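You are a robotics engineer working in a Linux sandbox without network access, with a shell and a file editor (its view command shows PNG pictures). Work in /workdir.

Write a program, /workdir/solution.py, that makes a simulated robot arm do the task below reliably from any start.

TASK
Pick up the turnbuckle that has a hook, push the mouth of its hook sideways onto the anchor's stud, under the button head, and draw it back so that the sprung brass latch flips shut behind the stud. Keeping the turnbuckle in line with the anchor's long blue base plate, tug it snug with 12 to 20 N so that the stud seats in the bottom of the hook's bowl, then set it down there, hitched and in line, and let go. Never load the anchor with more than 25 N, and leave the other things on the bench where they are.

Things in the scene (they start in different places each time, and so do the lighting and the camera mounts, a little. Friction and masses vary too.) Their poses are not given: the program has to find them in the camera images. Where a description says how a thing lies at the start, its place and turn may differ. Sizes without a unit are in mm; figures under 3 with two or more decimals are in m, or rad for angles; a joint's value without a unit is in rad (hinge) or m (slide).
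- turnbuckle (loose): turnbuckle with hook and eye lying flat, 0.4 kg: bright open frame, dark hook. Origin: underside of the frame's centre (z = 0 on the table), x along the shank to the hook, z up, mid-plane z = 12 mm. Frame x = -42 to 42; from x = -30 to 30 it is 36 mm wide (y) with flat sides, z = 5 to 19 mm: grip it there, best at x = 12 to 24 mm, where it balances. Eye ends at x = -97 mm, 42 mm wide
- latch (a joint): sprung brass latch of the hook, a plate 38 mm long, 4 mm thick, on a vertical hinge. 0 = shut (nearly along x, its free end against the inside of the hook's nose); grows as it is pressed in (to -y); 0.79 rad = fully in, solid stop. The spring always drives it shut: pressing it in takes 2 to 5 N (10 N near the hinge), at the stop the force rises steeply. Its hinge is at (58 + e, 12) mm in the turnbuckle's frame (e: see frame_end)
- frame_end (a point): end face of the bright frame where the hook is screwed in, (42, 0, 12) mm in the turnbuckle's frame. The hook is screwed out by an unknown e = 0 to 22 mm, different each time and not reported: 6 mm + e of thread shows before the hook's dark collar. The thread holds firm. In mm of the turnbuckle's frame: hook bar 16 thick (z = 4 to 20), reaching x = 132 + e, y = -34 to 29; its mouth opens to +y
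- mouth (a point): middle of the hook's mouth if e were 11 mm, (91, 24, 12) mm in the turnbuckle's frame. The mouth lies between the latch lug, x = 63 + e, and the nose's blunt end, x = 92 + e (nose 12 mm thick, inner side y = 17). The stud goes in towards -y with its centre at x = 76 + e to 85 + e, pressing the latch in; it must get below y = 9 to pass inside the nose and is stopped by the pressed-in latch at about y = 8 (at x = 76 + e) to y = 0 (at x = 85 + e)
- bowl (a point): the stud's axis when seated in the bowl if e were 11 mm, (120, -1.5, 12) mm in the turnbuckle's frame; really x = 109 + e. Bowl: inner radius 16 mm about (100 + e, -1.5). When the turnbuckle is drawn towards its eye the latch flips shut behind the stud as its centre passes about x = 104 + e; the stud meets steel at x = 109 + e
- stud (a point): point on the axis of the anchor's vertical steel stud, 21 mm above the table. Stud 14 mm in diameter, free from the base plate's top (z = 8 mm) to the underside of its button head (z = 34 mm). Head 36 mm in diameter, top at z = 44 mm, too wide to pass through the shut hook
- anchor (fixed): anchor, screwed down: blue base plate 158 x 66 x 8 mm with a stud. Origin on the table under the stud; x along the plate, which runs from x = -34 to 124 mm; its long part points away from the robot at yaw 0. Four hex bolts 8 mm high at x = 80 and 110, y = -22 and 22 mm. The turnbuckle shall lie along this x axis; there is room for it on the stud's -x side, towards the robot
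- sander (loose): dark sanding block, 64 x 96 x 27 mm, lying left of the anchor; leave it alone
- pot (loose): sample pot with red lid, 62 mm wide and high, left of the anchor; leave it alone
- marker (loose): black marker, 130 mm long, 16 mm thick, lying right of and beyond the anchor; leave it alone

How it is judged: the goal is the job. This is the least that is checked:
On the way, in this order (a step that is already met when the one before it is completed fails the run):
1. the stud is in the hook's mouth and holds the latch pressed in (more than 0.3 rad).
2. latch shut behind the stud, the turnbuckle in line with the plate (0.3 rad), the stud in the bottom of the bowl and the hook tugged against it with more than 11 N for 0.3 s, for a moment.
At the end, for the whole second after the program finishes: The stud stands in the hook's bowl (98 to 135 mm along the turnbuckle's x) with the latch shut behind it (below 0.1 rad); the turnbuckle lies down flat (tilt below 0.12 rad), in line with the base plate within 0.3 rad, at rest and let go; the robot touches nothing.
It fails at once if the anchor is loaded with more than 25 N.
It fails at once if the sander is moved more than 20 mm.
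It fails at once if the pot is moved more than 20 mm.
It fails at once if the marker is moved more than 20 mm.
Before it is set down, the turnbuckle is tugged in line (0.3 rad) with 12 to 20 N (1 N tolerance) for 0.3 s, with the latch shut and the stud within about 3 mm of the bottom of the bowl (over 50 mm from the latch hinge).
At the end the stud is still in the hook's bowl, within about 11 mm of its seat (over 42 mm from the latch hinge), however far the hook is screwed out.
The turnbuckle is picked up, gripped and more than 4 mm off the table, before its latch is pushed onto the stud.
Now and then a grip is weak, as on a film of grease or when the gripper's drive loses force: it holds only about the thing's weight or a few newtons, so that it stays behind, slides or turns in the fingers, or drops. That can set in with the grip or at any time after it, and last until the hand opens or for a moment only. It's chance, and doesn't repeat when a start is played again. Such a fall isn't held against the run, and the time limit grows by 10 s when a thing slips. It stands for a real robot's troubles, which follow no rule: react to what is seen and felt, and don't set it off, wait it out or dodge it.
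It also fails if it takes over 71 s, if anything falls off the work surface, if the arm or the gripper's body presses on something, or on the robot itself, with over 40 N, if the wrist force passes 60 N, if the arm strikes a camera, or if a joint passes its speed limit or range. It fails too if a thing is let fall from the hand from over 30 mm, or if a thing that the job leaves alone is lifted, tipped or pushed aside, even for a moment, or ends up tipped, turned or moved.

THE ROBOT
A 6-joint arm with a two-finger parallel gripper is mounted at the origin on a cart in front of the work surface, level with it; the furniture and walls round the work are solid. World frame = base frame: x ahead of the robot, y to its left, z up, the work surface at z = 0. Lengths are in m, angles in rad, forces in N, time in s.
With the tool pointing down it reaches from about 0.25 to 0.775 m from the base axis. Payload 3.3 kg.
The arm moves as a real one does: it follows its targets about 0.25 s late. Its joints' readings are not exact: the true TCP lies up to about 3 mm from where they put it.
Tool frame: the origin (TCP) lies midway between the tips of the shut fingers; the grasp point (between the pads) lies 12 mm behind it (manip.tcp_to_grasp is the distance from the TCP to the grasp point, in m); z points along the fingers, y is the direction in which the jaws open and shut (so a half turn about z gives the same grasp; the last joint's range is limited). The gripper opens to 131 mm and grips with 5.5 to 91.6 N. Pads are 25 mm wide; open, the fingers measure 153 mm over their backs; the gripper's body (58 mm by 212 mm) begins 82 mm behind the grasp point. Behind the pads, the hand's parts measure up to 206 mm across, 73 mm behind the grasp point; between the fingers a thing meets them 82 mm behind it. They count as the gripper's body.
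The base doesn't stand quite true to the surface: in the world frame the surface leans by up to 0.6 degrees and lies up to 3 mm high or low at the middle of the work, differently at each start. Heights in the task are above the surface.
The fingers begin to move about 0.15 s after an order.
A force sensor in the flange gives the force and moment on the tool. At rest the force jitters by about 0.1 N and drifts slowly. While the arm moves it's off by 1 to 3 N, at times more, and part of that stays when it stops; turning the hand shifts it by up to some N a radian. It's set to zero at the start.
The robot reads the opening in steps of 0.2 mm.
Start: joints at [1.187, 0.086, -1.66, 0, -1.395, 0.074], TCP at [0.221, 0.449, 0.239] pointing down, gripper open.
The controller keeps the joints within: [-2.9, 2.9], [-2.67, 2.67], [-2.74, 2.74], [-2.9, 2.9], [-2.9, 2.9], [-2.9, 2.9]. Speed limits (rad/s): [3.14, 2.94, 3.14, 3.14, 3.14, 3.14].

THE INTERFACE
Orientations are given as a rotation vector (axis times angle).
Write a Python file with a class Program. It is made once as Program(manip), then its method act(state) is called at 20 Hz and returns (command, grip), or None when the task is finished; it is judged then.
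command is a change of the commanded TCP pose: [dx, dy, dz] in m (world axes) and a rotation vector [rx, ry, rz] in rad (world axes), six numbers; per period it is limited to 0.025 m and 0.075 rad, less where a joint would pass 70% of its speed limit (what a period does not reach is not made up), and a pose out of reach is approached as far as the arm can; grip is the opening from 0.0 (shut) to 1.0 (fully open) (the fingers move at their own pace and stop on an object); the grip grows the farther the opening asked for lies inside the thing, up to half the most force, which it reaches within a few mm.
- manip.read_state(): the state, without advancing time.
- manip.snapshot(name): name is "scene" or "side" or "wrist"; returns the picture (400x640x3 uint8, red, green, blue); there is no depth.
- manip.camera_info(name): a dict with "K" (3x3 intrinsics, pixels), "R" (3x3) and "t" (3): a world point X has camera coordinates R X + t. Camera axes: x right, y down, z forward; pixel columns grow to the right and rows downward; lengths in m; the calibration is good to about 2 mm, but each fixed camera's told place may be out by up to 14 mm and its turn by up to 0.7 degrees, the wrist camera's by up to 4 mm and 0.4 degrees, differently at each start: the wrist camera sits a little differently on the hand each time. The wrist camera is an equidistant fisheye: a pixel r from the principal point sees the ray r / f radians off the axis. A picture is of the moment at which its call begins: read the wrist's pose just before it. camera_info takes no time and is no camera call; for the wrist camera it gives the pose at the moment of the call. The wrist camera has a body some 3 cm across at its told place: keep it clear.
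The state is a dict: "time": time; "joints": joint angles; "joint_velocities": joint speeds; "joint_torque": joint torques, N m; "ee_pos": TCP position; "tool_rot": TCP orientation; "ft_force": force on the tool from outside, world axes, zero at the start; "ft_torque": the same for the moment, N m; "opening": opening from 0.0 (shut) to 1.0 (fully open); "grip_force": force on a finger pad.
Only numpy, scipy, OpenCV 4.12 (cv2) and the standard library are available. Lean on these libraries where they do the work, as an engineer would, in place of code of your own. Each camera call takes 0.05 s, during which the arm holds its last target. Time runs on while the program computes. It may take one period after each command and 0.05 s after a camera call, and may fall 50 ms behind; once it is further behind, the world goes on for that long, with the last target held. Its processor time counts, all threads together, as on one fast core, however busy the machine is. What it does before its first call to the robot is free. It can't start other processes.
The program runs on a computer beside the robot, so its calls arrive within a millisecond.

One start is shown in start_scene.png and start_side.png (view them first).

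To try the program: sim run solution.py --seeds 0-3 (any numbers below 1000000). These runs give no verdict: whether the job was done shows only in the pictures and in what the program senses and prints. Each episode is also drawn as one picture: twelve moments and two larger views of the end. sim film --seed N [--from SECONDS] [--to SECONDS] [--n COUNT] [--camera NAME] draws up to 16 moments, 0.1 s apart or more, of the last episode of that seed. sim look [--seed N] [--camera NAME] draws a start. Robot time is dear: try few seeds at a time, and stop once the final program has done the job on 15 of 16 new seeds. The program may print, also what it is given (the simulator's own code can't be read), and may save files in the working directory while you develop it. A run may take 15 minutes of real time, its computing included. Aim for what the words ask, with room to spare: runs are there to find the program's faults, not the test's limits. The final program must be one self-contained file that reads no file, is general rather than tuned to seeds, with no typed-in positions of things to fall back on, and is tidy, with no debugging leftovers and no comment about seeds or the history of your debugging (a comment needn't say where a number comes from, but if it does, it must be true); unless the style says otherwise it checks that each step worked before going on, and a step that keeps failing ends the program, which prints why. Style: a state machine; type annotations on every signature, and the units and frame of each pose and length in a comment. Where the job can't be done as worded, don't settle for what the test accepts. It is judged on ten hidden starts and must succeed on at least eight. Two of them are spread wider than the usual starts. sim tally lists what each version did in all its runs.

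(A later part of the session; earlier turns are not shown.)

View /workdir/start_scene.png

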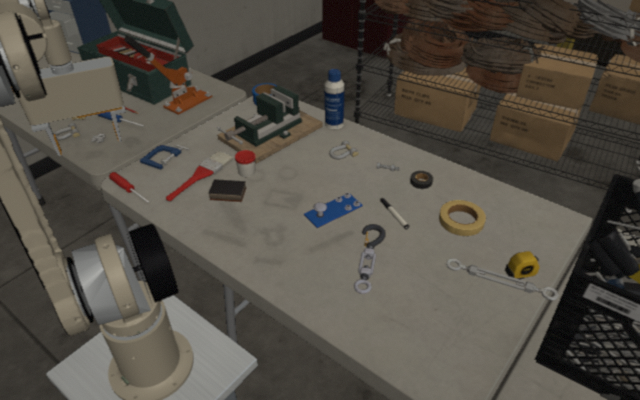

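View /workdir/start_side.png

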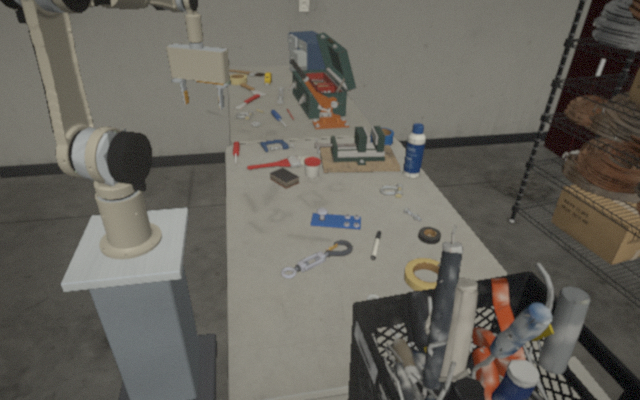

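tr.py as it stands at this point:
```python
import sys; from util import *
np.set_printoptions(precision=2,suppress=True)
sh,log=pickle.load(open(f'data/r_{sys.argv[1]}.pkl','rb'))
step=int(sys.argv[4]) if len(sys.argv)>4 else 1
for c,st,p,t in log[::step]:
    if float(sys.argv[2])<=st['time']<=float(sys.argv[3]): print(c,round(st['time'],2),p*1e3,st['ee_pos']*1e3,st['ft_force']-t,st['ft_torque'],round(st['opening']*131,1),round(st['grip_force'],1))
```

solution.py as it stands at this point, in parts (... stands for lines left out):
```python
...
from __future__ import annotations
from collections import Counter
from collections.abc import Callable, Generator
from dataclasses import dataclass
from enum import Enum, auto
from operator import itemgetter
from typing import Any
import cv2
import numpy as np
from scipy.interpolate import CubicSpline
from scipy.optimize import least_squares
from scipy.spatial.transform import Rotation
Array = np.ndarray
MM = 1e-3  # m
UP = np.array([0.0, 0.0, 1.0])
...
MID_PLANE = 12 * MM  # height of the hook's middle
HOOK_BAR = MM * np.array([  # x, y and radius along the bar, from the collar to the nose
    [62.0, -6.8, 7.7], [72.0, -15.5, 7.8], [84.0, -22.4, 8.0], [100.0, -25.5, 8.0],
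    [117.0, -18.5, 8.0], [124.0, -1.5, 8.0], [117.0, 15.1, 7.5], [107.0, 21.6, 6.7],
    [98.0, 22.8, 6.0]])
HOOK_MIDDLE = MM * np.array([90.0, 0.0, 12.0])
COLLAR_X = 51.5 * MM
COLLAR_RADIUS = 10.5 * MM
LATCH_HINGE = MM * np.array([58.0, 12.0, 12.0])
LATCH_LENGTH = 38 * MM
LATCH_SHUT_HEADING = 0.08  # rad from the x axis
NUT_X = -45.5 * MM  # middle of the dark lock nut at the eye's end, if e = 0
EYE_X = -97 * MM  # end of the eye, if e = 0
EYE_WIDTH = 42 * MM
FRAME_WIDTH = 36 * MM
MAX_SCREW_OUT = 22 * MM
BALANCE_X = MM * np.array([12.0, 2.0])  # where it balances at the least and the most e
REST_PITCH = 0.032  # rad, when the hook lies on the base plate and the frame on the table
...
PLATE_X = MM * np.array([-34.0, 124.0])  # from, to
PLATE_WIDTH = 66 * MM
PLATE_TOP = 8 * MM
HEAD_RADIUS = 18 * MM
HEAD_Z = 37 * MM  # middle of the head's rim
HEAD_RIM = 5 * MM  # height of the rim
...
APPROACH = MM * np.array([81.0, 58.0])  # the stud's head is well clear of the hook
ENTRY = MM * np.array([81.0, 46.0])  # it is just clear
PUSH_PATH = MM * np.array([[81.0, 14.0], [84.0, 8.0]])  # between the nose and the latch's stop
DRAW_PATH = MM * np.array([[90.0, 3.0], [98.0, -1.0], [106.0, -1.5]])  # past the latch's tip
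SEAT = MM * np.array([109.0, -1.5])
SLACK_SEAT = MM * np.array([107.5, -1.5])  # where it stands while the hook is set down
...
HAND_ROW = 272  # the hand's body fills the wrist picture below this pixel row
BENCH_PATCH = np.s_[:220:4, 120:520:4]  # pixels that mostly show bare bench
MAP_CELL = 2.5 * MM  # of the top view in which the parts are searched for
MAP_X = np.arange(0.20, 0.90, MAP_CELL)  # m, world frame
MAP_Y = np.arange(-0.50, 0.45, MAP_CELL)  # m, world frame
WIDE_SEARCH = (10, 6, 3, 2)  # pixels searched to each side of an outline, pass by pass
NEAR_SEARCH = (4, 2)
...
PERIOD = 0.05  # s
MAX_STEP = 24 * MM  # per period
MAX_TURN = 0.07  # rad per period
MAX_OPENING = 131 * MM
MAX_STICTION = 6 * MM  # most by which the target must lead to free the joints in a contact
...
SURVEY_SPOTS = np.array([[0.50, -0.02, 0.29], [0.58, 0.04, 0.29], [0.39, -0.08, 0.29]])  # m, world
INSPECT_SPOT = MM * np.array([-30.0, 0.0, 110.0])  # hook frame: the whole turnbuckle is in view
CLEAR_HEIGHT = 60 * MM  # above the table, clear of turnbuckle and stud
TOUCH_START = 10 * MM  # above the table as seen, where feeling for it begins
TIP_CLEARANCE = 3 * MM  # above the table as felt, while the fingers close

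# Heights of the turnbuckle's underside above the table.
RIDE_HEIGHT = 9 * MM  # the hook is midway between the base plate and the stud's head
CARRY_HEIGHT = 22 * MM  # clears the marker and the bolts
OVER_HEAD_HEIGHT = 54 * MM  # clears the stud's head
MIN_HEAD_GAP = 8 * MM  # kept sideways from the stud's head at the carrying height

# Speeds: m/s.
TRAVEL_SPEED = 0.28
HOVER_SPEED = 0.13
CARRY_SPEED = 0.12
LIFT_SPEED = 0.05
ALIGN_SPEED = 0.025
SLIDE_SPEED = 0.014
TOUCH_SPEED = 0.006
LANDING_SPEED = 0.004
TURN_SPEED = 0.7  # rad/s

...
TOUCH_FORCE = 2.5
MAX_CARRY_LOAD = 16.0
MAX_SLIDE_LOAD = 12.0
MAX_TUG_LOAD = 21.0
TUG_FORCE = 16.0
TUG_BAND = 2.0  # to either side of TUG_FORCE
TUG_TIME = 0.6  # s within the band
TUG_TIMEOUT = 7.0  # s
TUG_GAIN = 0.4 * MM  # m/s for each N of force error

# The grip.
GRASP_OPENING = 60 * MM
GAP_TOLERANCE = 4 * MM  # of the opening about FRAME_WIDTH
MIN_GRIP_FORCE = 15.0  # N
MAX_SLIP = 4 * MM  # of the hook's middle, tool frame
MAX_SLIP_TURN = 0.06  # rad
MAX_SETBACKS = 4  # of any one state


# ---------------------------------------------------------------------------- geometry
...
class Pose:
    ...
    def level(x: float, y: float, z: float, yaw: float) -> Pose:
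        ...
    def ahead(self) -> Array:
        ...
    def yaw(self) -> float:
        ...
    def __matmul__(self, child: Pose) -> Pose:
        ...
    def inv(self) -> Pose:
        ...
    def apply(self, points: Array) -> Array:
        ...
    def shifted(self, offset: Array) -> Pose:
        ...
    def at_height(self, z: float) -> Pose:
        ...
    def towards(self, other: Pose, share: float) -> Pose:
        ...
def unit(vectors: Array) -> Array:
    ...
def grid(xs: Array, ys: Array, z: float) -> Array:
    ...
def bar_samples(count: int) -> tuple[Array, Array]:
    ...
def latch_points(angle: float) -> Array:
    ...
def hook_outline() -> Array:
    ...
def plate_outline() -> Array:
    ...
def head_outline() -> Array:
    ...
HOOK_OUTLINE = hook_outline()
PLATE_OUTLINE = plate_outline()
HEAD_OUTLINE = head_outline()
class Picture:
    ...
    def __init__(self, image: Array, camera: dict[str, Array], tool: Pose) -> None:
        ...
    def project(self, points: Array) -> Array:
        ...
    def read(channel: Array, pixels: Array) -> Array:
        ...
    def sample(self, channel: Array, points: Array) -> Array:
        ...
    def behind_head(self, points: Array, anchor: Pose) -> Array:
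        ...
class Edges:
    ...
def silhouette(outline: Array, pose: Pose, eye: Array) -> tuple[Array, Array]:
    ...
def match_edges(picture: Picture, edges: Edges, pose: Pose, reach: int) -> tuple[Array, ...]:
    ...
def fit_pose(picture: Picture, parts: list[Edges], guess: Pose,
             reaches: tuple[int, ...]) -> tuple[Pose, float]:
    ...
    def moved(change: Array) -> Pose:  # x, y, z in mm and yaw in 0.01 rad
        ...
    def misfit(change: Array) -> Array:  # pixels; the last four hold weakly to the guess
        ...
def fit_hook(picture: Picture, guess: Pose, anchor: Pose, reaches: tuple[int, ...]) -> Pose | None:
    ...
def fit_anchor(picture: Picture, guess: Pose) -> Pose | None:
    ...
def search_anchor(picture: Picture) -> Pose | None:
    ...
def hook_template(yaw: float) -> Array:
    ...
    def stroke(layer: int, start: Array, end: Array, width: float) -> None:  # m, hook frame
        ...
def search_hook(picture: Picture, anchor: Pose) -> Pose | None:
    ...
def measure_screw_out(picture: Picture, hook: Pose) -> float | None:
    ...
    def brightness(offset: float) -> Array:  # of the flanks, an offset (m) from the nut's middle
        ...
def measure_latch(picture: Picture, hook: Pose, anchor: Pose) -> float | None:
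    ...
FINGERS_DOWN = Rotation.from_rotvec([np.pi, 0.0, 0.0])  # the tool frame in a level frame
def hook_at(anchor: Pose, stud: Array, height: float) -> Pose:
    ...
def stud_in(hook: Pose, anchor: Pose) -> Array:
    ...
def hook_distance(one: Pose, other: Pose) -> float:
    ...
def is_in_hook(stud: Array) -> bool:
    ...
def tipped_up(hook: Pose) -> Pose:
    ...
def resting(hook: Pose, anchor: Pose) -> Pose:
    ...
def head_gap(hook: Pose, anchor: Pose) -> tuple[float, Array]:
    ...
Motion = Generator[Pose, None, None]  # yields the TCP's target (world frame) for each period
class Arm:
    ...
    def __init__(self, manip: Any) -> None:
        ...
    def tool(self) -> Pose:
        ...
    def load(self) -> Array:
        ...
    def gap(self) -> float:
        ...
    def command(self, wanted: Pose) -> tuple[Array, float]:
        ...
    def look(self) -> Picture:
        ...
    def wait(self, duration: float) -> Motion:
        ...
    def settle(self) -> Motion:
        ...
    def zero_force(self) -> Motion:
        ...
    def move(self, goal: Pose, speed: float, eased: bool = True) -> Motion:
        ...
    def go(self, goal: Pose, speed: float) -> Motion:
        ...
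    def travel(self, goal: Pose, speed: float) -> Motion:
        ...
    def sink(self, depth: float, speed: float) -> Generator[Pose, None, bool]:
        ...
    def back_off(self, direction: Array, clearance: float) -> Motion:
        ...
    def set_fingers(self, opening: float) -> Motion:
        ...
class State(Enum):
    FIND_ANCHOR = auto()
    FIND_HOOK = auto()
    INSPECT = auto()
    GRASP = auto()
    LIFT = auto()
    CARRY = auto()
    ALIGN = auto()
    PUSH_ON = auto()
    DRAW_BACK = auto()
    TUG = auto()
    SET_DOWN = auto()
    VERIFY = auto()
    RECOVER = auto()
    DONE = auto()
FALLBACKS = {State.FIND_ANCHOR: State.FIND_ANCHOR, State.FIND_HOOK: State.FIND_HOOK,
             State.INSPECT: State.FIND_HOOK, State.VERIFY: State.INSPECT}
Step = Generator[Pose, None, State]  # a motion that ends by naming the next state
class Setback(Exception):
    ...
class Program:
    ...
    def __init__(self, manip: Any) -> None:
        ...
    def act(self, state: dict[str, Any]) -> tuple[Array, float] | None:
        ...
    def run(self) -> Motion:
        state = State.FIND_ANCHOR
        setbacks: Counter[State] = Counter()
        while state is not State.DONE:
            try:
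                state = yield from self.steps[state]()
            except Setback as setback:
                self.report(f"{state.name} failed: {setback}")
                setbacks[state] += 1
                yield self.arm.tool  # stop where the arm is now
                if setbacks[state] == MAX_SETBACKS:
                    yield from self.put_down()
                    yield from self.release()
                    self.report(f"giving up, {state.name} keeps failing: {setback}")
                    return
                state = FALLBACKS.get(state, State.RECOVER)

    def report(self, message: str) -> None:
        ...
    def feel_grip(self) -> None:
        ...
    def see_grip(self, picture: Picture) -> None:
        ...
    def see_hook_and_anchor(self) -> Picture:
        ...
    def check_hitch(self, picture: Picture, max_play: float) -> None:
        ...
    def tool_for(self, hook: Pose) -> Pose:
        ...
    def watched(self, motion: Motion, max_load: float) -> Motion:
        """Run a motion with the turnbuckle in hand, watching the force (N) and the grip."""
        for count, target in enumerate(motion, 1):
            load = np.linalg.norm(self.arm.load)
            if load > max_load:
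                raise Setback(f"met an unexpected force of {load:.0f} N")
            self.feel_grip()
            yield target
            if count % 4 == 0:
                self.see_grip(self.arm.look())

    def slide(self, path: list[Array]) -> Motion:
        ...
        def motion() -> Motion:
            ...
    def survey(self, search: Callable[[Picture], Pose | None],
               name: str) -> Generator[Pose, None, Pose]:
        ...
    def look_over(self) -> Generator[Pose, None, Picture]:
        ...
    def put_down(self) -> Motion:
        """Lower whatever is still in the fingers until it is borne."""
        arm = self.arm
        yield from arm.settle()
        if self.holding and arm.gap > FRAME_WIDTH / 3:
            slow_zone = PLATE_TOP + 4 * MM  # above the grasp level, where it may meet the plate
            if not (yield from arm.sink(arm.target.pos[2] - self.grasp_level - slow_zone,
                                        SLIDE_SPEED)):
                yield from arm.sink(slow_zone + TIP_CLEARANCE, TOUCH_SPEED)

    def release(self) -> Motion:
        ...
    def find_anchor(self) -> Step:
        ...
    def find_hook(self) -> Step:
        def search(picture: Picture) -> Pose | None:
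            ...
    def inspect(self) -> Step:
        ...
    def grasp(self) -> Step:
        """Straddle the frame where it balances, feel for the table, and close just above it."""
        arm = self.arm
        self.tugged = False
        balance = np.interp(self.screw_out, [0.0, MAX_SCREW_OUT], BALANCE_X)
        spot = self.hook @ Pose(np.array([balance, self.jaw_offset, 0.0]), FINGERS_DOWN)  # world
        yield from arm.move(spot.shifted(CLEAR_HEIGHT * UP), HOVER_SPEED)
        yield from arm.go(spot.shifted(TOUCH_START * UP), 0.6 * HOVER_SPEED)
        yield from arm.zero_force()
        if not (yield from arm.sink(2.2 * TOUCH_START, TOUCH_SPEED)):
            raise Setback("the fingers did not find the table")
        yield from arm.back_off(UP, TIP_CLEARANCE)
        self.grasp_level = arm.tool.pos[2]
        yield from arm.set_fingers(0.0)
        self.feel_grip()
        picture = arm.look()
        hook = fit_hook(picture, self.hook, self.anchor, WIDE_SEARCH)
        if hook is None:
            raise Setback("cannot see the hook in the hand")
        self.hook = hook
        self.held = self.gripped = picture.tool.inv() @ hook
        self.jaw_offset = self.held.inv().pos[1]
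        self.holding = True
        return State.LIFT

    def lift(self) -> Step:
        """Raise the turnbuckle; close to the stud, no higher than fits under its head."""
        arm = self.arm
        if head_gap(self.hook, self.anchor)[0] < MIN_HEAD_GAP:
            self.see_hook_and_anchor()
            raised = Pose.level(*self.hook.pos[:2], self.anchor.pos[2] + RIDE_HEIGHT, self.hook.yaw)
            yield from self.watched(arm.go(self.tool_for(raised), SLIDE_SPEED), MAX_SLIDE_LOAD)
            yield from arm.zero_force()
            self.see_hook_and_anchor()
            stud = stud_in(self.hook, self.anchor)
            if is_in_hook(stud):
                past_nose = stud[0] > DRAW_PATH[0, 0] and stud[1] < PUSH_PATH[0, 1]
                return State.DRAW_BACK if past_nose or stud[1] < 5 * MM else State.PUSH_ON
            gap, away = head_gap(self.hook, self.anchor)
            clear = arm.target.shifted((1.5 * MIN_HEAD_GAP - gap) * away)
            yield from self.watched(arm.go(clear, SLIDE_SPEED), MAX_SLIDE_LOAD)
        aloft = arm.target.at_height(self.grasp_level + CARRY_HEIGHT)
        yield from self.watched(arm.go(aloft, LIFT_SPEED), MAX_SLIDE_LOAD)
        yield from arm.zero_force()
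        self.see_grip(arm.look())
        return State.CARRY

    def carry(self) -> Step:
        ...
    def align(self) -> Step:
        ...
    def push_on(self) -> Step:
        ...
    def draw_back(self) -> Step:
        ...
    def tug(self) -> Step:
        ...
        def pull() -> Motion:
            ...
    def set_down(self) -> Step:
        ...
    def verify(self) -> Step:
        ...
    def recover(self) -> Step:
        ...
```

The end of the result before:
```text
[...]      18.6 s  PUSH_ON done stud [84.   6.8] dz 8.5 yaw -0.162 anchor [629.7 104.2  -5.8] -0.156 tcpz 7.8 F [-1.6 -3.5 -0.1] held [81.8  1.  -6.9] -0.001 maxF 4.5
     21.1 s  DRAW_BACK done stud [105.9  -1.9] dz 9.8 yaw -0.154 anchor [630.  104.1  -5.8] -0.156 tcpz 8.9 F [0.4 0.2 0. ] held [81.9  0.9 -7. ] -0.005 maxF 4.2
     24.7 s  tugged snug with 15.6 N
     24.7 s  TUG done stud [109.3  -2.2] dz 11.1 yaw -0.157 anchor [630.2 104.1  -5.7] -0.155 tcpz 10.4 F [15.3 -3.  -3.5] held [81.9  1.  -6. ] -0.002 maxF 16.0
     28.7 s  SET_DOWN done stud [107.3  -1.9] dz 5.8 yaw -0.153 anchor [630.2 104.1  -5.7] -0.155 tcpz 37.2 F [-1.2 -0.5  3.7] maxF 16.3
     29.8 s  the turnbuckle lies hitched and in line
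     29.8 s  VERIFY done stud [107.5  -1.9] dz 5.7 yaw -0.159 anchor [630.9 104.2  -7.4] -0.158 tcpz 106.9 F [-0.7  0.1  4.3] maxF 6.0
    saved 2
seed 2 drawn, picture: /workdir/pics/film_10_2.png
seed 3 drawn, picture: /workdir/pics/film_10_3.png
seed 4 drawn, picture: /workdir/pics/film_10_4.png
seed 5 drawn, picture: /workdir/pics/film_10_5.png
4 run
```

```bash
cd /workdir; python3 tr.py 5 10.6 13.9; sim film --seed 3 --from 11.2 --to 14.2 --n 16 --camera wrist
```

```text
GRASP 10.6 [ 458.35 -258.95   -1.96] [ 457.32 -258.46   -3.19] [-0.01  0.1  -0.25] [-0.01 -0.   -0.01] 60.0 0.0
GRASP 10.65 [ 458.35 -258.95   -1.96] [ 457.47 -258.54   -2.81] [-0.32  0.07 -0.76] [-0.02  0.   -0.  ] 60.0 0.0
GRASP 10.7 [ 458.35 -258.95   -1.96] [ 457.55 -258.57   -2.6 ] [ 0.2  -0.15 -0.41] [-0.02  0.   -0.01] 60.0 0.0
GRASP 10.75 [ 458.35 -258.95   -1.96] [ 457.58 -258.59   -2.49] [ 0.16 -0.09 -0.76] [-0.02  0.   -0.01] 60.0 0.0
GRASP 10.8 [ 458.35 -258.95   -1.96] [ 457.59 -258.59   -2.41] [ 0.01  0.07 -0.47] [-0.02  0.   -0.  ] 60.0 0.0
GRASP 10.85 [ 458.35 -258.95   -1.96] [ 457.61 -258.6    -2.34] [ 0.28 -0.06 -0.63] [-0.02  0.   -0.02] 60.0 0.0
GRASP 10.9 [ 458.35 -258.95   -1.96] [ 457.65 -258.57   -2.27] [-0.03 -0.31 -0.72] [-0.02 -0.   -0.01] 60.0 0.0
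GRASP 10.95 [ 458.35 -258.95   -1.96] [ 457.73 -258.41   -2.22] [-0.08  0.22 -0.68] [-0.02  0.01 -0.01] 55.0 0.0
GRASP 11.0 [ 458.35 -258.95   -1.96] [ 457.79 -258.31   -2.16] [ 0.33  0.02 -0.51] [-0.01 -0.01 -0.01] 45.5 0.0
GRASP 11.05 [ 458.35 -258.95   -1.96] [ 457.82 -258.26   -2.12] [3.37 8.96 0.04] [ 1.27 -0.61  0.  ] 35.7 46.5
GRASP 11.1 [ 458.35 -258.95   -1.96] [ 457.88 -258.15   -2.11] [ 0.02 -0.3  -1.51] [-0.05  0.02 -0.01] 35.7 45.8
LIFT 11.15 [ 458.35 -258.95   -1.22] [ 457.88 -258.15   -2.11] [ 0.11 -0.28 -1.49] [-0.   -0.01 -0.01] 35.7 45.8
LIFT 11.25 [ 458.35 -258.95    0.75] [ 457.88 -258.15   -2.1 ] [ 0.31 -0.03 -0.78] [-0.01 -0.1   0.06] 35.8 36.6
LIFT 11.3 [ 458.35 -258.95    3.61] [ 457.88 -258.14   -2.1 ] [ 0.51 -0.12 -1.45] [ 0.03 -0.14 -0.02] 35.8 30.3
LIFT 11.35 [ 458.35 -258.95    7.  ] [ 457.81 -258.11   -1.96] [ 0.29  0.2  -3.4 ] [-0.   -0.08 -0.01] 35.8 29.6
LIFT 11.4 [ 458.35 -258.95   10.56] [ 457.71 -258.06   -1.49] [ 0.21  0.   -3.9 ] [-0.02 -0.04 -0.01] 35.8 29.6
LIFT 11.5 [ 458.35 -258.95   13.95] [ 457.67 -258.05    1.13] [-0.6  0.  -3.7] [-0.04  0.06 -0.02] 35.8 29.5
LIFT 11.55 [ 458.35 -258.95   16.8 ] [ 457.92 -258.17    3.02] [-0.46 -0.34 -3.32] [-0.05  0.07 -0.02] 35.7 29.5
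LIFT 11.6 [ 458.35 -258.95   18.78] [ 458.16 -258.28    5.13] [-0.3  -0.47 -3.59] [-0.06  0.06 -0.02] 35.7 29.5
LIFT 11.65 [ 458.3  -258.35    7.49] [ 458.3  -258.35    7.49] [ 0.14 -0.7  -3.58] [-0.07  0.05 -0.03] 35.7 29.5
RECOVER 11.75 [ 458.3  -258.35    7.49] [ 458.78 -258.4    12.78] [ 4.02 18.66 24.68] [ 1.83 -0.38 -0.13] 30.2 26.2
RECOVER 11.8 [ 458.3  -258.35    7.49] [ 459.52 -258.78   15.06] [-0.48 -1.19  1.4 ] [-0.14 -0.01 -0.01] 12.6 0.0
RECOVER 11.85 [ 458.3  -258.35    7.49] [ 459.72 -258.84   15.42] [-0.32  0.46 -1.78] [-0.    0.09 -0.02] 4.4 0.2
RECOVER 11.9 [ 458.3  -258.35    7.49] [ 459.73 -258.85   15.42] [-0.35  0.14 -1.29] [ 0.02  0.05 -0.01] 1.6 0.0
RECOVER 11.95 [ 458.3  -258.35    7.49] [ 459.88 -258.93   15.18] [-0.06  0.37 -1.01] [-0.01  0.05 -0.01] 0.5 0.0
RECOVER 12.0 [ 458.3  -258.35    7.49] [ 460.45 -259.2    14.49] [ 0.19  0.28 -0.56] [-0.02  0.01 -0.01] 0.5 0.0
RECOVER 12.05 [ 458.3  -258.35    7.49] [ 460.78 -259.35   13.58] [-1.95  1.82  7.9 ] [ 0.37  0.33 -0.01] 0.5 4.6
RECOVER 12.1 [ 458.3  -258.35    7.49] [ 460.78 -259.26   13.09] [-1.03  6.12 25.54] [1.19 0.02 0.02] 0.5 12.9
RECOVER 12.15 [ 458.3  -258.35    7.49] [ 460.83 -259.15   13.02] [-2.04  5.94 25.12] [1.09 0.29 0.01] 0.5 12.7
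RECOVER 12.2 [ 458.3  -258.35    7.49] [ 460.86 -259.11   13.01] [-2.95  5.87 24.57] [ 1.07  0.44 -0.  ] 0.5 12.6
RECOVER 12.25 [ 458.3  -258.35    7.49] [ 460.87 -259.11   13.01] [-2.9   5.92 24.77] [ 1.1   0.54 -0.01] 0.5 12.7
RECOVER 12.3 [ 458.3  -258.35    7.49] [ 460.88 -259.12   13.01] [-3.42  6.11 24.88] [ 1.12  0.6  -0.01] 0.5 12.7
RECOVER 12.35 [ 458.3  -258.35    7.49] [ 460.89 -259.12   13.01] [-3.41  6.26 24.98] [ 1.13  0.64 -0.01] 0.5 12.7
RECOVER 12.4 [ 458.3  -258.35    7.49] [ 460.89 -259.12   13.01] [-3.61  6.1  25.17] [ 1.14  0.67 -0.01] 0.5 12.8
RECOVER 12.45 [ 458.3  -258.35    7.49] [ 460.89 -259.12   13.01] [-3.78  6.05 25.17] [ 1.15  0.69 -0.01] 0.5 12.8
RECOVER 12.5 [ 458.3  -258.35    7.49] [ 460.9  -259.13   13.01] [-3.86  6.22 25.24] [ 1.15  0.7  -0.01] 0.5 12.8
RECOVER 12.55 [ 458.3  -258.35    7.49] [ 460.9  -259.13   13.01] [-3.99  6.08 25.17] [ 1.16  0.7  -0.01] 0.5 12.8
RECOVER 12.6 [ 458.3  -258.35    7.49] [ 460.9  -259.13   13.  ] [-3.9   6.29 25.33] [ 1.16  0.71 -0.01] 0.5 12.8
RECOVER 12.65 [ 458.3  -258.35    7.49] [ 460.9  -259.13   13.01] [-3.94  6.29 25.  ] [ 1.16  0.71 -0.01] 0.5 12.8
RECOVER 12.7 [ 458.3  -258.35    7.49] [ 460.9  -259.13   13.01] [-4.11  6.21 25.12] [ 1.16  0.72 -0.01] 0.5 12.8
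RECOVER 12.75 [ 458.3  -258.35    7.49] [ 460.9  -259.13   13.  ] [-3.96  5.98 25.21] [ 1.16  0.72 -0.01] 0.5 12.8
RECOVER 12.8 [ 458.3  -258.35    7.49] [ 460.9  -259.13   13.  ] [-3.8   6.34 24.99] [ 1.16  0.72 -0.01] 0.5 12.8
RECOVER 12.85 [ 458.3  -258.35    7.49] [ 460.9  -259.13   13.01] [-3.84  6.12 24.92] [ 1.16  0.72 -0.01] 0.5 12.8
RECOVER 12.9 [ 458.3  -258.35    7.49] [ 460.9  -259.13   13.01] [-3.89  6.42 25.01] [ 1.16  0.72 -0.01] 0.5 12.8
RECOVER 12.95 [ 458.3  -258.35    7.49] [ 461.58 -259.33   13.05] [ 2.14  6.74 24.68] [ 1.07 -0.46  0.02] 5.5 12.8
RECOVER 13.0 [ 458.3  -258.35    7.49] [ 462.31 -259.57   13.06] [ 2.75  5.48 23.05] [ 0.74 -0.65  0.02] 14.8 11.9
RECOVER 13.05 [ 458.3  -258.35    7.49] [ 462.5  -259.63   13.05] [ 2.76  4.87 22.02] [ 0.51 -0.61  0.01] 25.7 11.3
RECOVER 13.1 [ 458.3  -258.35    7.49] [ 462.49 -259.63   13.04] [ 2.23  4.65 21.42] [ 0.37 -0.49 -0.  ] 37.1 10.9
RECOVER 13.15 [ 458.3  -258.35    7.49] [ 462.48 -259.63   13.04] [ 2.18  4.49 20.46] [ 0.24 -0.39 -0.02] 48.8 10.5
RECOVER 13.2 [ 458.3  -258.35    7.49] [ 462.48 -259.63   13.01] [ 2.21  4.45 21.18] [ 0.18 -0.4  -0.01] 56.1 10.7
RECOVER 13.25 [ 458.3  -258.35    7.49] [ 462.45 -259.62   12.95] [ 2.33  4.46 22.15] [ 0.17 -0.38 -0.01] 58.6 11.3
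RECOVER 13.3 [ 458.3  -258.35    7.49] [ 462.44 -259.62   12.94] [ 2.29  4.55 22.38] [ 0.17 -0.39 -0.01] 59.5 11.4
RECOVER 13.35 [ 458.3  -258.35    7.49] [ 462.44 -259.62   12.94] [ 2.34  4.41 22.56] [ 0.15 -0.38 -0.01] 59.8 11.4
RECOVER 13.4 [ 458.3  -258.35    7.49] [ 462.44 -259.61   12.93] [ 2.27  4.54 22.42] [ 0.16 -0.39 -0.01] 59.8 11.4
RECOVER 13.45 [ 458.3  -258.35    9.17] [ 462.44 -259.61   12.93] [ 2.12  4.63 22.22] [ 0.17 -0.38 -0.01] 60.0 11.4
RECOVER 13.5 [ 458.3  -258.35   13.73] [ 462.44 -259.61   12.93] [ 2.25  4.56 22.18] [ 0.17 -0.38 -0.01] 60.0 11.4
RECOVER 13.55 [ 458.3  -258.35   20.45] [ 462.44 -259.61   12.93] [ 2.29  4.72 22.48] [ 0.17 -0.39 -0.01] 60.0 11.4
RECOVER 13.6 [ 458.3  -258.35   28.61] [ 462.44 -259.61   12.93] [ 2.18  4.71 22.3 ] [ 0.17 -0.38 -0.  ] 60.0 11.4
RECOVER 13.65 [ 458.3  -258.35   37.49] [ 462.44 -259.62   12.94] [ 2.54  4.67 21.45] [ 0.16 -0.4  -0.01] 60.0 11.2
RECOVER 13.7 [ 458.3  -258.35   46.37] [ 462.   -259.47   13.4 ] [ 2.01 -1.94  3.95] [-0.56 -0.41  0.05] 60.0 2.6
RECOVER 13.75 [ 458.3  -258.35   54.53] [ 459.86 -258.43   15.  ] [-0.49 -1.36  0.01] [-0.06  0.01 -0.02] 60.0 0.0
RECOVER 13.8 [ 458.3  -258.35   61.25] [ 457.44 -257.27   18.25] [-1.07 -0.27 -1.3 ] [ 0.01  0.04 -0.01] 60.0 0.0
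RECOVER 13.85 [ 458.3  -258.35   65.81] [ 456.24 -256.7    23.75] [-0.87 -0.87 -2.4 ] [ 0.    0.06 -0.02] 60.0 0.0
RECOVER 13.9 [ 458.3  -258.35   67.49] [ 456.49 -256.82   31.18] [-0.55 -0.28 -1.85] [ 0.    0.03 -0.02] 60.0 0.0
picture: /workdir/pics/part_0_3.png
```

View /workdir/pics/part_0_3.png

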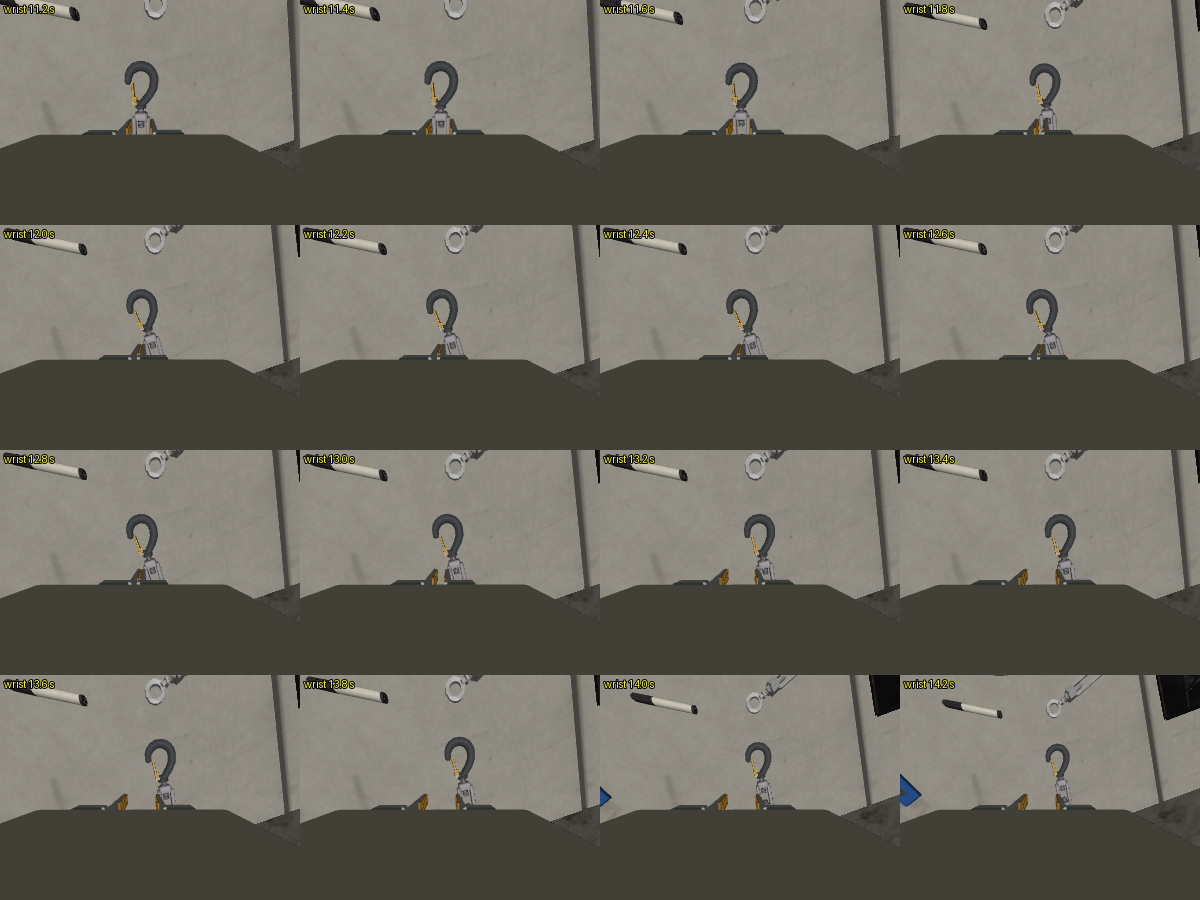

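```bash
cd /workdir; cat > ed.py <<'E'
class Ed:
    def __init__(s,fn='/workdir/solution.py'): s.fn=fn; s.s=open(fn).read()
    def __call__(s,a,b):
        assert s.s.count(a)==1,(s.s.count(a),a); s.s=s.s.replace(a,b); open(s.fn,'w').write(s.s)
E
python3 - <<'E'
from ed import Ed
rep=Ed()
rep('''GRASP_OPENING = 60 * MM
GAP_TOLERANCE = 4 * MM''','''GRASP_OPENING = 60 * MM
GRIP_OPENING = 30 * MM  # grips firmly, yet the fingers cannot snap shut on a slipping frame
GAP_TOLERANCE = 3 * MM''')
rep("yield from arm.set_fingers(0.0)","yield from arm.set_fingers(GRIP_OPENING)")
rep("                yield self.arm.tool  # stop where the arm is now\n","")
rep('''            if load > max_load:
''','''            if load > max_load:
                yield self.arm.tool  # take back the target's lead
''')
rep("arm.gap > FRAME_WIDTH / 3:","arm.gap > GRIP_OPENING + MM:")
rep('''            yield from self.watched(arm.go(clear, SLIDE_SPEED), MAX_SLIDE_LOAD)
''','''            yield from self.watched(arm.go(clear, SLIDE_SPEED), MAX_SLIDE_LOAD)
        else:  # a first short lift, which leaves the pads on the frame if it stays behind
            trial = arm.target.at_height(self.grasp_level + TRIAL_HEIGHT)
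            yield from self.watched(arm.go(trial, LIFT_SPEED), MAX_SLIDE_LOAD)
            self.see_grip(arm.look())
''')
rep('''RIDE_HEIGHT = 9 * MM''','''TRIAL_HEIGHT = 7 * MM  # shows whether the grip holds
RIDE_HEIGHT = 9 * MM''')
rep("LIFT_SPEED = 0.05","LIFT_SPEED = 0.03")
E
python3 - <<'E'
import pickle,numpy as np
for k in (2,3,4,5):
    sh,L=pickle.load(open(f'/workdir/data/r_{k}.pkl','rb')); L=[l for l in L if l[0]=='SET_DOWN']
    F=np.array([l[1]['ft_force']-l[3] for l in L]); z=np.array([l[1]['ee_pos'][2] for l in L])*1e3; tz=np.array([l[2][2] for l in L])*1e3
    i=np.argmax(F[:,2]>2.5); print(k,'peak',F[i:i+12,2].max().round(1),'z land',z[i].round(1),'target before sink',np.round(tz[i-45:i:4],1))
E
cat > faults.py <<'E'

_Q=Program
class Program(_Q):
    """emulate a weak grip (until the hand opens) or a momentary one"""
    done=0; t_on=None
    def act(s,st):
        st=dict(st)
        if s.t_on is not None and s.arm.opening<0.04: st['grip_force']=45.
        return super().act(st)
    def fault(s,st,r):
        if s.done<len(FAULTS):
            name,delay,opening,dur=FAULTS[s.done]
            if s.t_on is None and s.cur==name and st['time']-s.t0>delay: s.t_on=st['time']; s.report(f'*** fault {FAULTS[s.done]}')
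            if s.t_on is not None:
                if st['time']-s.t_on>dur or s.arm.opening>0.04: s.t_on=None; s.done+=1
                else: return r[0],opening/131
        return r
E
mk(){ (cat solution.py shim.py faults.py; echo "FAULTS=$2") > $1; }
mk f1.py "[('PUSH_ON',3.3,40,9)]"; mk f2.py "[('TUG',0.5,35.6,9)]";  mk f3.py "[('CARRY',1.0,40,9),('DRAW_BACK',0.9,40,9)]"
sim run f1.py --seeds 6; sim run f2.py --seeds 7; sim run f3.py --seeds 8
```

```text
2 peak 11.9 z land 3.6 target before sink [10.4 10.4 10.4  7.8  6.1  6.1  5.7  4.9  4.1  3.3  2.5  1.7]
3 peak 10.9 z land 6.3 target before sink [13.1 13.1 12.8  9.3  9.   9.   8.4  7.6  6.8  6.   5.2  4.4]
4 peak 14.7 z land 4.0 target before sink [9.9 9.9 9.9 7.9 5.9 5.9 5.7 4.9 4.1 3.3 2.5 1.7]
5 peak 16.8 z land 1.2 target before sink []
seed 6: ran (48.03 s, 0.53 s of it while the program computed)
  peaks (forces smoothed over 0.04 s; joint_speed as a share of its limit): {'wrist_N': 17.22, 'joint_speed': 0.3}
  printed:
      2.6 s  FIND_ANCHOR done maxF 5.6
      3.0 s  FIND_HOOK done stud [216.8 212.1] dz 7.2 yaw 0.483 anchor [635.2 144.4  -6.1] -0.037 tcpz 290.4 F [ 1.9 -2.7  0.1] maxF 3.3
      5.6 s  INSPECT done stud [218.7 210.4] dz 7.2 yaw 0.490 anchor [635.2 144.4  -6.1] -0.037 tcpz 112.0 F [ 1.8 -1.   0.5] maxF 3.6 e 5.5
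     10.7 s  GRASP done stud [219.  210.3] dz 8.5 yaw 0.492 anchor [635.2 144.4  -6.1] -0.037 tcpz 4.0 F [-0.4  0.  -3.6] held [ 80.8   1.1 -10.4] -0.002 maxF 9.2
     12.6 s  LIFT done stud [218.3 210.9] dz 30.5 yaw 0.492 anchor [635.2 144.4  -6.1] -0.037 tcpz 25.9 F [-0.  -0.1 -0.1] held [ 80.8   1.2 -10.3] -0.002 maxF 5.1
     15.5 s  CARRY done stud [81.2 58.8] dz 30.8 yaw -0.034 anchor [635.2 144.4  -6.1] -0.037 tcpz 26.2 F [ 0.3 -1.7 -0.1] held [ 80.8   1.2 -10.3] -0.002 maxF 2.2
     18.9 s  ALIGN done stud [81.3 45.9] dz 8.7 yaw -0.032 anchor [635.5 140.3  -0.3] -0.032 tcpz 10.2 F [-0.1 -0.2 -0.2] held [ 80.8   1.2 -10.3] -0.002 maxF 2.0
     22.3 s  *** fault ('PUSH_ON', 3.3, 40, 9)
     22.5 s  PUSH_ON failed: the pads are 39 mm apart, not on the frame
     24.0 s  RECOVER done stud [83.2  7.8] dz 1.0 yaw -0.032 anchor [635.5 140.3  -0.3] -0.032 tcpz 44.5 F [1.  0.5 4. ] maxF 8.2
     25.1 s  INSPECT done stud [80.4 26.1] dz 8.5 yaw -0.257 anchor [636.7 139.8  -2. ] -0.027 tcpz 110.7 F [0.6 0.3 4.6] maxF 5.6 e 5.5
     31.2 s  GRASP done stud [80.4 25.8] dz 9.2 yaw -0.256 anchor [636.7 139.8  -2. ] -0.027 tcpz 5.1 F [-0.4  0.1 -1.6] held [ 80.4   1.2 -11.5] -0.001 maxF 8.8
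     32.4 s  LIFT done stud [79.3 25.1] dz 9.4 yaw -0.255 anchor [636.  139.5   0.2] -0.027 tcpz 10.1 F [-0.1  0.1  0.1] held [ 80.4   1.2 -11.4] -0.001 maxF 5.4
     36.0 s  PUSH_ON done stud [84.   7.5] dz 8.6 yaw -0.028 anchor [636.1 139.2   0.4] -0.027 tcpz 9.3 F [-1.3 -2.6  0.3] held [ 80.3   1.3 -11.7] 0.001 maxF 4.1
     38.7 s  DRAW_BACK done stud [106.   -1.7] dz 9.8 yaw -0.027 anchor [636.5 139.2   0.4] -0.027 tcpz 10.2 F [0.4 0.8 0.3] held [ 80.4   1.2 -11.8] 0.000 maxF 3.4
     41.9 s  tugged snug with 14.7 N
     41.9 s  TUG done stud [109.5  -2. ] dz 11.4 yaw -0.030 anchor [636.6 139.3   0.3] -0.027 tcpz 11.7 F [14.6 -0.8 -3.1] held [ 80.4   1.3 -11.1] 0.002 maxF 15.8
     45.6 s  SET_DOWN done stud [107.2  -1.9] dz 4.0 yaw -0.025 anchor [636.6 139.3   0.3] -0.027 tcpz 38.6 F [-0.7  0.5  4.3] maxF 15.7
     46.7 s  the turnbuckle lies hitched and in line
     46.7 s  VERIFY done stud [107.4  -2.1] dz 6.9 yaw -0.032 anchor [637.2 139.8  -2. ] -0.026 tcpz 111.0 F [-0.   0.   3.8] maxF 5.1
    saved 6
seed 6 drawn, picture: /workdir/pics/film_11_6.png
1 run
seed 7: ran (45.42 s, 0.27 s of it while the program computed)
  peaks (forces smoothed over 0.04 s; joint_speed as a share of its limit): {'wrist_N': 16.88, 'joint_speed': 0.3}
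  printed:
      2.6 s  FIND_ANCHOR done maxF 5.2
      3.0 s  FIND_HOOK done stud [207.1 136. ] dz 3.9 yaw 0.326 anchor [622.5 142.   -4.4] -0.160 tcpz 290.4 F [-0.2 -1.7 -0. ] maxF 1.9
      5.4 s  INSPECT done stud [208.1 133.5] dz 2.9 yaw 0.337 anchor [622.5 142.   -4.4] -0.160 tcpz 110.5 F [ 0.2 -1.4  0.4] maxF 4.0 e 5.5
     10.4 s  GRASP done stud [207.3 132.3] dz 4.2 yaw 0.334 anchor [622.5 142.   -4.4] -0.160 tcpz 2.4 F [-0.1  0.2 -4.3] held [81.3 -0.9 -9.5] 0.003 maxF 12.8
     12.4 s  LIFT done stud [206.6 132.5] dz 26.0 yaw 0.334 anchor [622.5 142.   -4.4] -0.160 tcpz 24.1 F [-0.3  0.   0.1] held [81.3 -0.9 -9.4] 0.003 maxF 5.5
     14.5 s  CARRY done stud [81.8 58.1] dz 26.6 yaw -0.147 anchor [622.5 142.   -4.4] -0.160 tcpz 24.5 F [-1.2 -1.1  0.3] held [81.3 -1.5 -9.2] -0.006 maxF 2.6
     16.3 s  ALIGN done stud [81.1 44.9] dz 8.1 yaw -0.158 anchor [624.7 140.3  -1.6] -0.154 tcpz 9.1 F [ 0.2 -0.1 -0.2] held [81.3 -1.5 -9.3] -0.004 maxF 1.6
     20.3 s  PUSH_ON done stud [84.6  7.1] dz 8.6 yaw -0.154 anchor [625.3 139.1  -0.9] -0.150 tcpz 10.4 F [-1.3 -3.4 -0. ] held [81.3 -1.3 -9.3] -0.004 maxF 4.3
     22.8 s  DRAW_BACK done stud [105.8  -1.8] dz 9.3 yaw -0.149 anchor [625.6 139.2  -0.7] -0.151 tcpz 11.2 F [ 0.7  0.2 -0.1] held [81.4 -1.3 -9.3] -0.004 maxF 4.7
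     23.4 s  *** fault ('TUG', 0.5, 35.6, 9)
     23.8 s  TUG failed: the grip presses with only 12 N
     27.0 s  RECOVER done stud [109.1  -2.2] dz -0.1 yaw -0.150 anchor [625.6 139.2  -0.7] -0.151 tcpz 41.4 F [-0.8 -1.1  2.6] maxF 6.1
     28.1 s  INSPECT done stud [109.6  -2.4] dz 6.2 yaw -0.147 anchor [626.2 139.4  -2.8] -0.150 tcpz 108.8 F [-0.1 -0.   3.9] maxF 4.5 e 6.0
     33.6 s  GRASP done stud [109.5  -2.5] dz 7.6 yaw -0.146 anchor [626.2 139.4  -2.8] -0.150 tcpz 5.2 F [ 0.3 -0.3 -1.2] held [80.5 -1.  -9. ] -0.001 maxF 10.9
     34.8 s  LIFT done stud [108.4  -3. ] dz 9.2 yaw -0.148 anchor [625.7 139.2  -0.8] -0.151 tcpz 11.5 F [ 0.  -0.   0.1] held [80.5 -1.  -8.7] 0.001 maxF 4.8
     35.4 s  DRAW_BACK done stud [106.   -1.8] dz 9.5 yaw -0.150 anchor [625.7 139.1  -0.9] -0.149 tcpz 11.8 F [-0.2 -0.2  0.2] held [80.5 -1.  -8.7] 0.001 maxF 0.6
     38.9 s  tugged snug with 15.8 N
     38.9 s  TUG done stud [109.3  -1.6] dz 10.8 yaw -0.154 anchor [625.6 139.2  -0.7] -0.150 tcpz 13.2 F [15.5 -3.1 -2.9] held [80.4 -1.  -8. ] 0.002 maxF 16.0
     42.9 s  SET_DOWN done stud [107.4  -1.7] dz 5.8 yaw -0.150 anchor [625.6 139.2  -0.7] -0.150 tcpz 38.4 F [-0.4 -0.3  4.1] maxF 16.3
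     44.1 s  the turnbuckle lies hitched and in line
     44.1 s  VERIFY done stud [107.9  -1.8] dz 6.1 yaw -0.149 anchor [626.  139.4  -2.4] -0.150 tcpz 112.0 F [0.2 0.1 3.7] maxF 5.5
    saved 7
seed 7 drawn, picture: /workdir/pics/film_12_7.png
1 run
seed 8: ran (65.67 s, 0.57 s of it while the program computed)
  peaks (forces smoothed over 0.04 s; joint_speed as a share of its limit): {'wrist_N': 16.58, 'joint_speed': 0.3}
  printed:
      2.6 s  FIND_ANCHOR done maxF 5.3
      3.0 s  FIND_HOOK done stud [ 15.4 426.5] dz 8.2 yaw -0.120 anchor [587.7 179.1 -10.5] 0.167 tcpz 290.4 F [-2.2  4.5  0.1] maxF 5.3
      6.0 s  INSPECT done stud [ 15.4 423.5] dz 8.2 yaw -0.124 anchor [587.7 179.1 -10.5] 0.167 tcpz 108.5 F [-1.9  4.7  0.1] maxF 6.8 e 21.0
     11.0 s  GRASP done stud [ 11.9 421.4] dz 8.8 yaw -0.131 anchor [587.7 179.1 -10.5] 0.167 tcpz 1.9 F [-0.1 -0.5 -1.5] held [88.3 -0.9 -8.5] 0.008 maxF 10.0
     11.7 s  LIFT failed: the hook has slipped 10 mm in the fingers
     13.8 s  RECOVER done stud [ 10.7 421.5] dz 9.1 yaw -0.131 anchor [587.7 179.1 -10.5] 0.167 tcpz 41.5 F [ 0.2  0.8 -0.1] maxF 15.6
     14.8 s  INSPECT done stud [ 14.2 422.4] dz 7.1 yaw -0.123 anchor [587.7 179.1 -10.5] 0.167 tcpz 108.2 F [ 0.3  0.1 -1. ] maxF 2.1 e 21.5
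     19.6 s  GRASP done stud [ 13.1 421.9] dz 8.9 yaw -0.126 anchor [587.7 179.1 -10.5] 0.167 tcpz 1.9 F [ 0.1 -0.5 -1.1] held [88.  -1.1 -8.5] 0.003 maxF 9.9
     21.6 s  LIFT done stud [ 12.7 422.2] dz 30.5 yaw -0.125 anchor [587.7 179.1 -10.5] 0.167 tcpz 23.6 F [ 0.1  0.  -0.1] held [88.  -1.1 -8.3] 0.003 maxF 5.0
     22.7 s  *** fault ('CARRY', 1.0, 40, 9)
     22.9 s  CARRY failed: the pads are 39 mm apart, not on the frame
     24.7 s  RECOVER done stud [ 54.5 316.8] dz 8.9 yaw -0.039 anchor [587.7 179.1 -10.5] 0.167 tcpz 57.5 F [ 0.3 -0.4  3.8] maxF 4.9
     26.8 s  INSPECT done stud [ 37.  346.8] dz 6.8 yaw -0.081 anchor [587.7 179.1 -10.5] 0.167 tcpz 108.2 F [-0.3  0.6  4.1] maxF 5.2 e 21.5
     31.5 s  GRASP done stud [ 35.3 346.3] dz 8.7 yaw -0.087 anchor [587.7 179.1 -10.5] 0.167 tcpz 1.7 F [ 0.3 -0.2 -1.8] held [88.  -0.8 -8.5] 0.006 maxF 11.3
     33.4 s  LIFT done stud [ 34.8 346.4] dz 30.4 yaw -0.087 anchor [587.7 179.1 -10.5] 0.167 tcpz 23.4 F [ 0.1 -0.   0. ] held [88.  -0.8 -8.4] 0.005 maxF 5.1
     36.8 s  CARRY done stud [80.8 58.6] dz 30.7 yaw 0.166 anchor [587.7 179.1 -10.5] 0.167 tcpz 23.7 F [-0.2 -1.6  0.4] held [88.  -0.8 -8.5] 0.005 maxF 2.1
     40.1 s  ALIGN done stud [80.9 45.9] dz 9.2 yaw 0.173 anchor [587.9 176.3  -5.6] 0.177 tcpz 7.2 F [ 0.  -0.2  0.2] held [88.  -0.8 -8.4] 0.006 maxF 2.0
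     44.2 s  PUSH_ON done stud [85.   6.8] dz 7.4 yaw 0.175 anchor [588.5 175.1  -4.4] 0.177 tcpz 7.1 F [-0.9 -3.6 -0.3] held [87.9 -0.7 -8.1] 0.009 maxF 4.6
     45.1 s  *** fault ('DRAW_BACK', 0.9, 40, 9)
     45.4 s  DRAW_BACK failed: the pads are 39 mm apart, not on the frame
     46.9 s  RECOVER done stud [95. -0.] dz 2.7 yaw 0.178 anchor [588.5 175.1  -4.4] 0.177 tcpz 42.6 F [-0.1  0.6  4.8] maxF 4.2
     47.9 s  INSPECT done stud [93.5 11.9] dz 9.4 yaw 0.063 anchor [589.5 175.3  -7.6] 0.177 tcpz 108.1 F [0.5 0.3 4.1] maxF 5.7 e 21.0
     53.2 s  GRASP done stud [93.1 11.8] dz 10.3 yaw 0.062 anchor [589.5 175.3  -7.6] 0.177 tcpz 2.1 F [ 0.7 -0.2 -3.7] held [87.9 -1.5 -9.9] 0.001 maxF 10.8
     54.3 s  LIFT done stud [92.1 12. ] dz 9.5 yaw 0.061 anchor [588.9 175.5  -4.9] 0.177 tcpz 6.6 F [ 0.  0. -0.] held [87.9 -1.4 -9.8] 0.002 maxF 5.5
     56.0 s  DRAW_BACK done stud [105.3  -2.3] dz 8.7 yaw 0.178 anchor [588.8 175.2  -4.4] 0.177 tcpz 6.8 F [0.6 2.  0.2] held [87.9 -1.5 -9.5] 0.001 maxF 3.2
     59.6 s  tugged snug with 15.2 N
     59.6 s  TUG done stud [109.5  -2.2] dz 10.3 yaw 0.177 anchor [588.8 175.1  -4.2] 0.179 tcpz 8.4 F [15.   2.2 -3. ] held [88.  -1.4 -8.6] 0.003 maxF 15.2
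     63.2 s  SET_DOWN done stud [107.5  -1.7] dz 5.5 yaw 0.179 anchor [588.8 175.1  -4.2] 0.179 tcpz 35.3 F [-0.5 -0.1  3.2] maxF 15.5
     64.3 s  the turnbuckle lies hitched and in line
     64.3 s  VERIFY done stud [107.8  -1.6] dz 7.5 yaw 0.175 anchor [589.6 175.1  -6.8] 0.179 tcpz 108.3 F [-0.4 -0.   3.5] maxF 4.9
    saved 8
seed 8 drawn, picture: /workdir/pics/film_13_8.png
1 run
```

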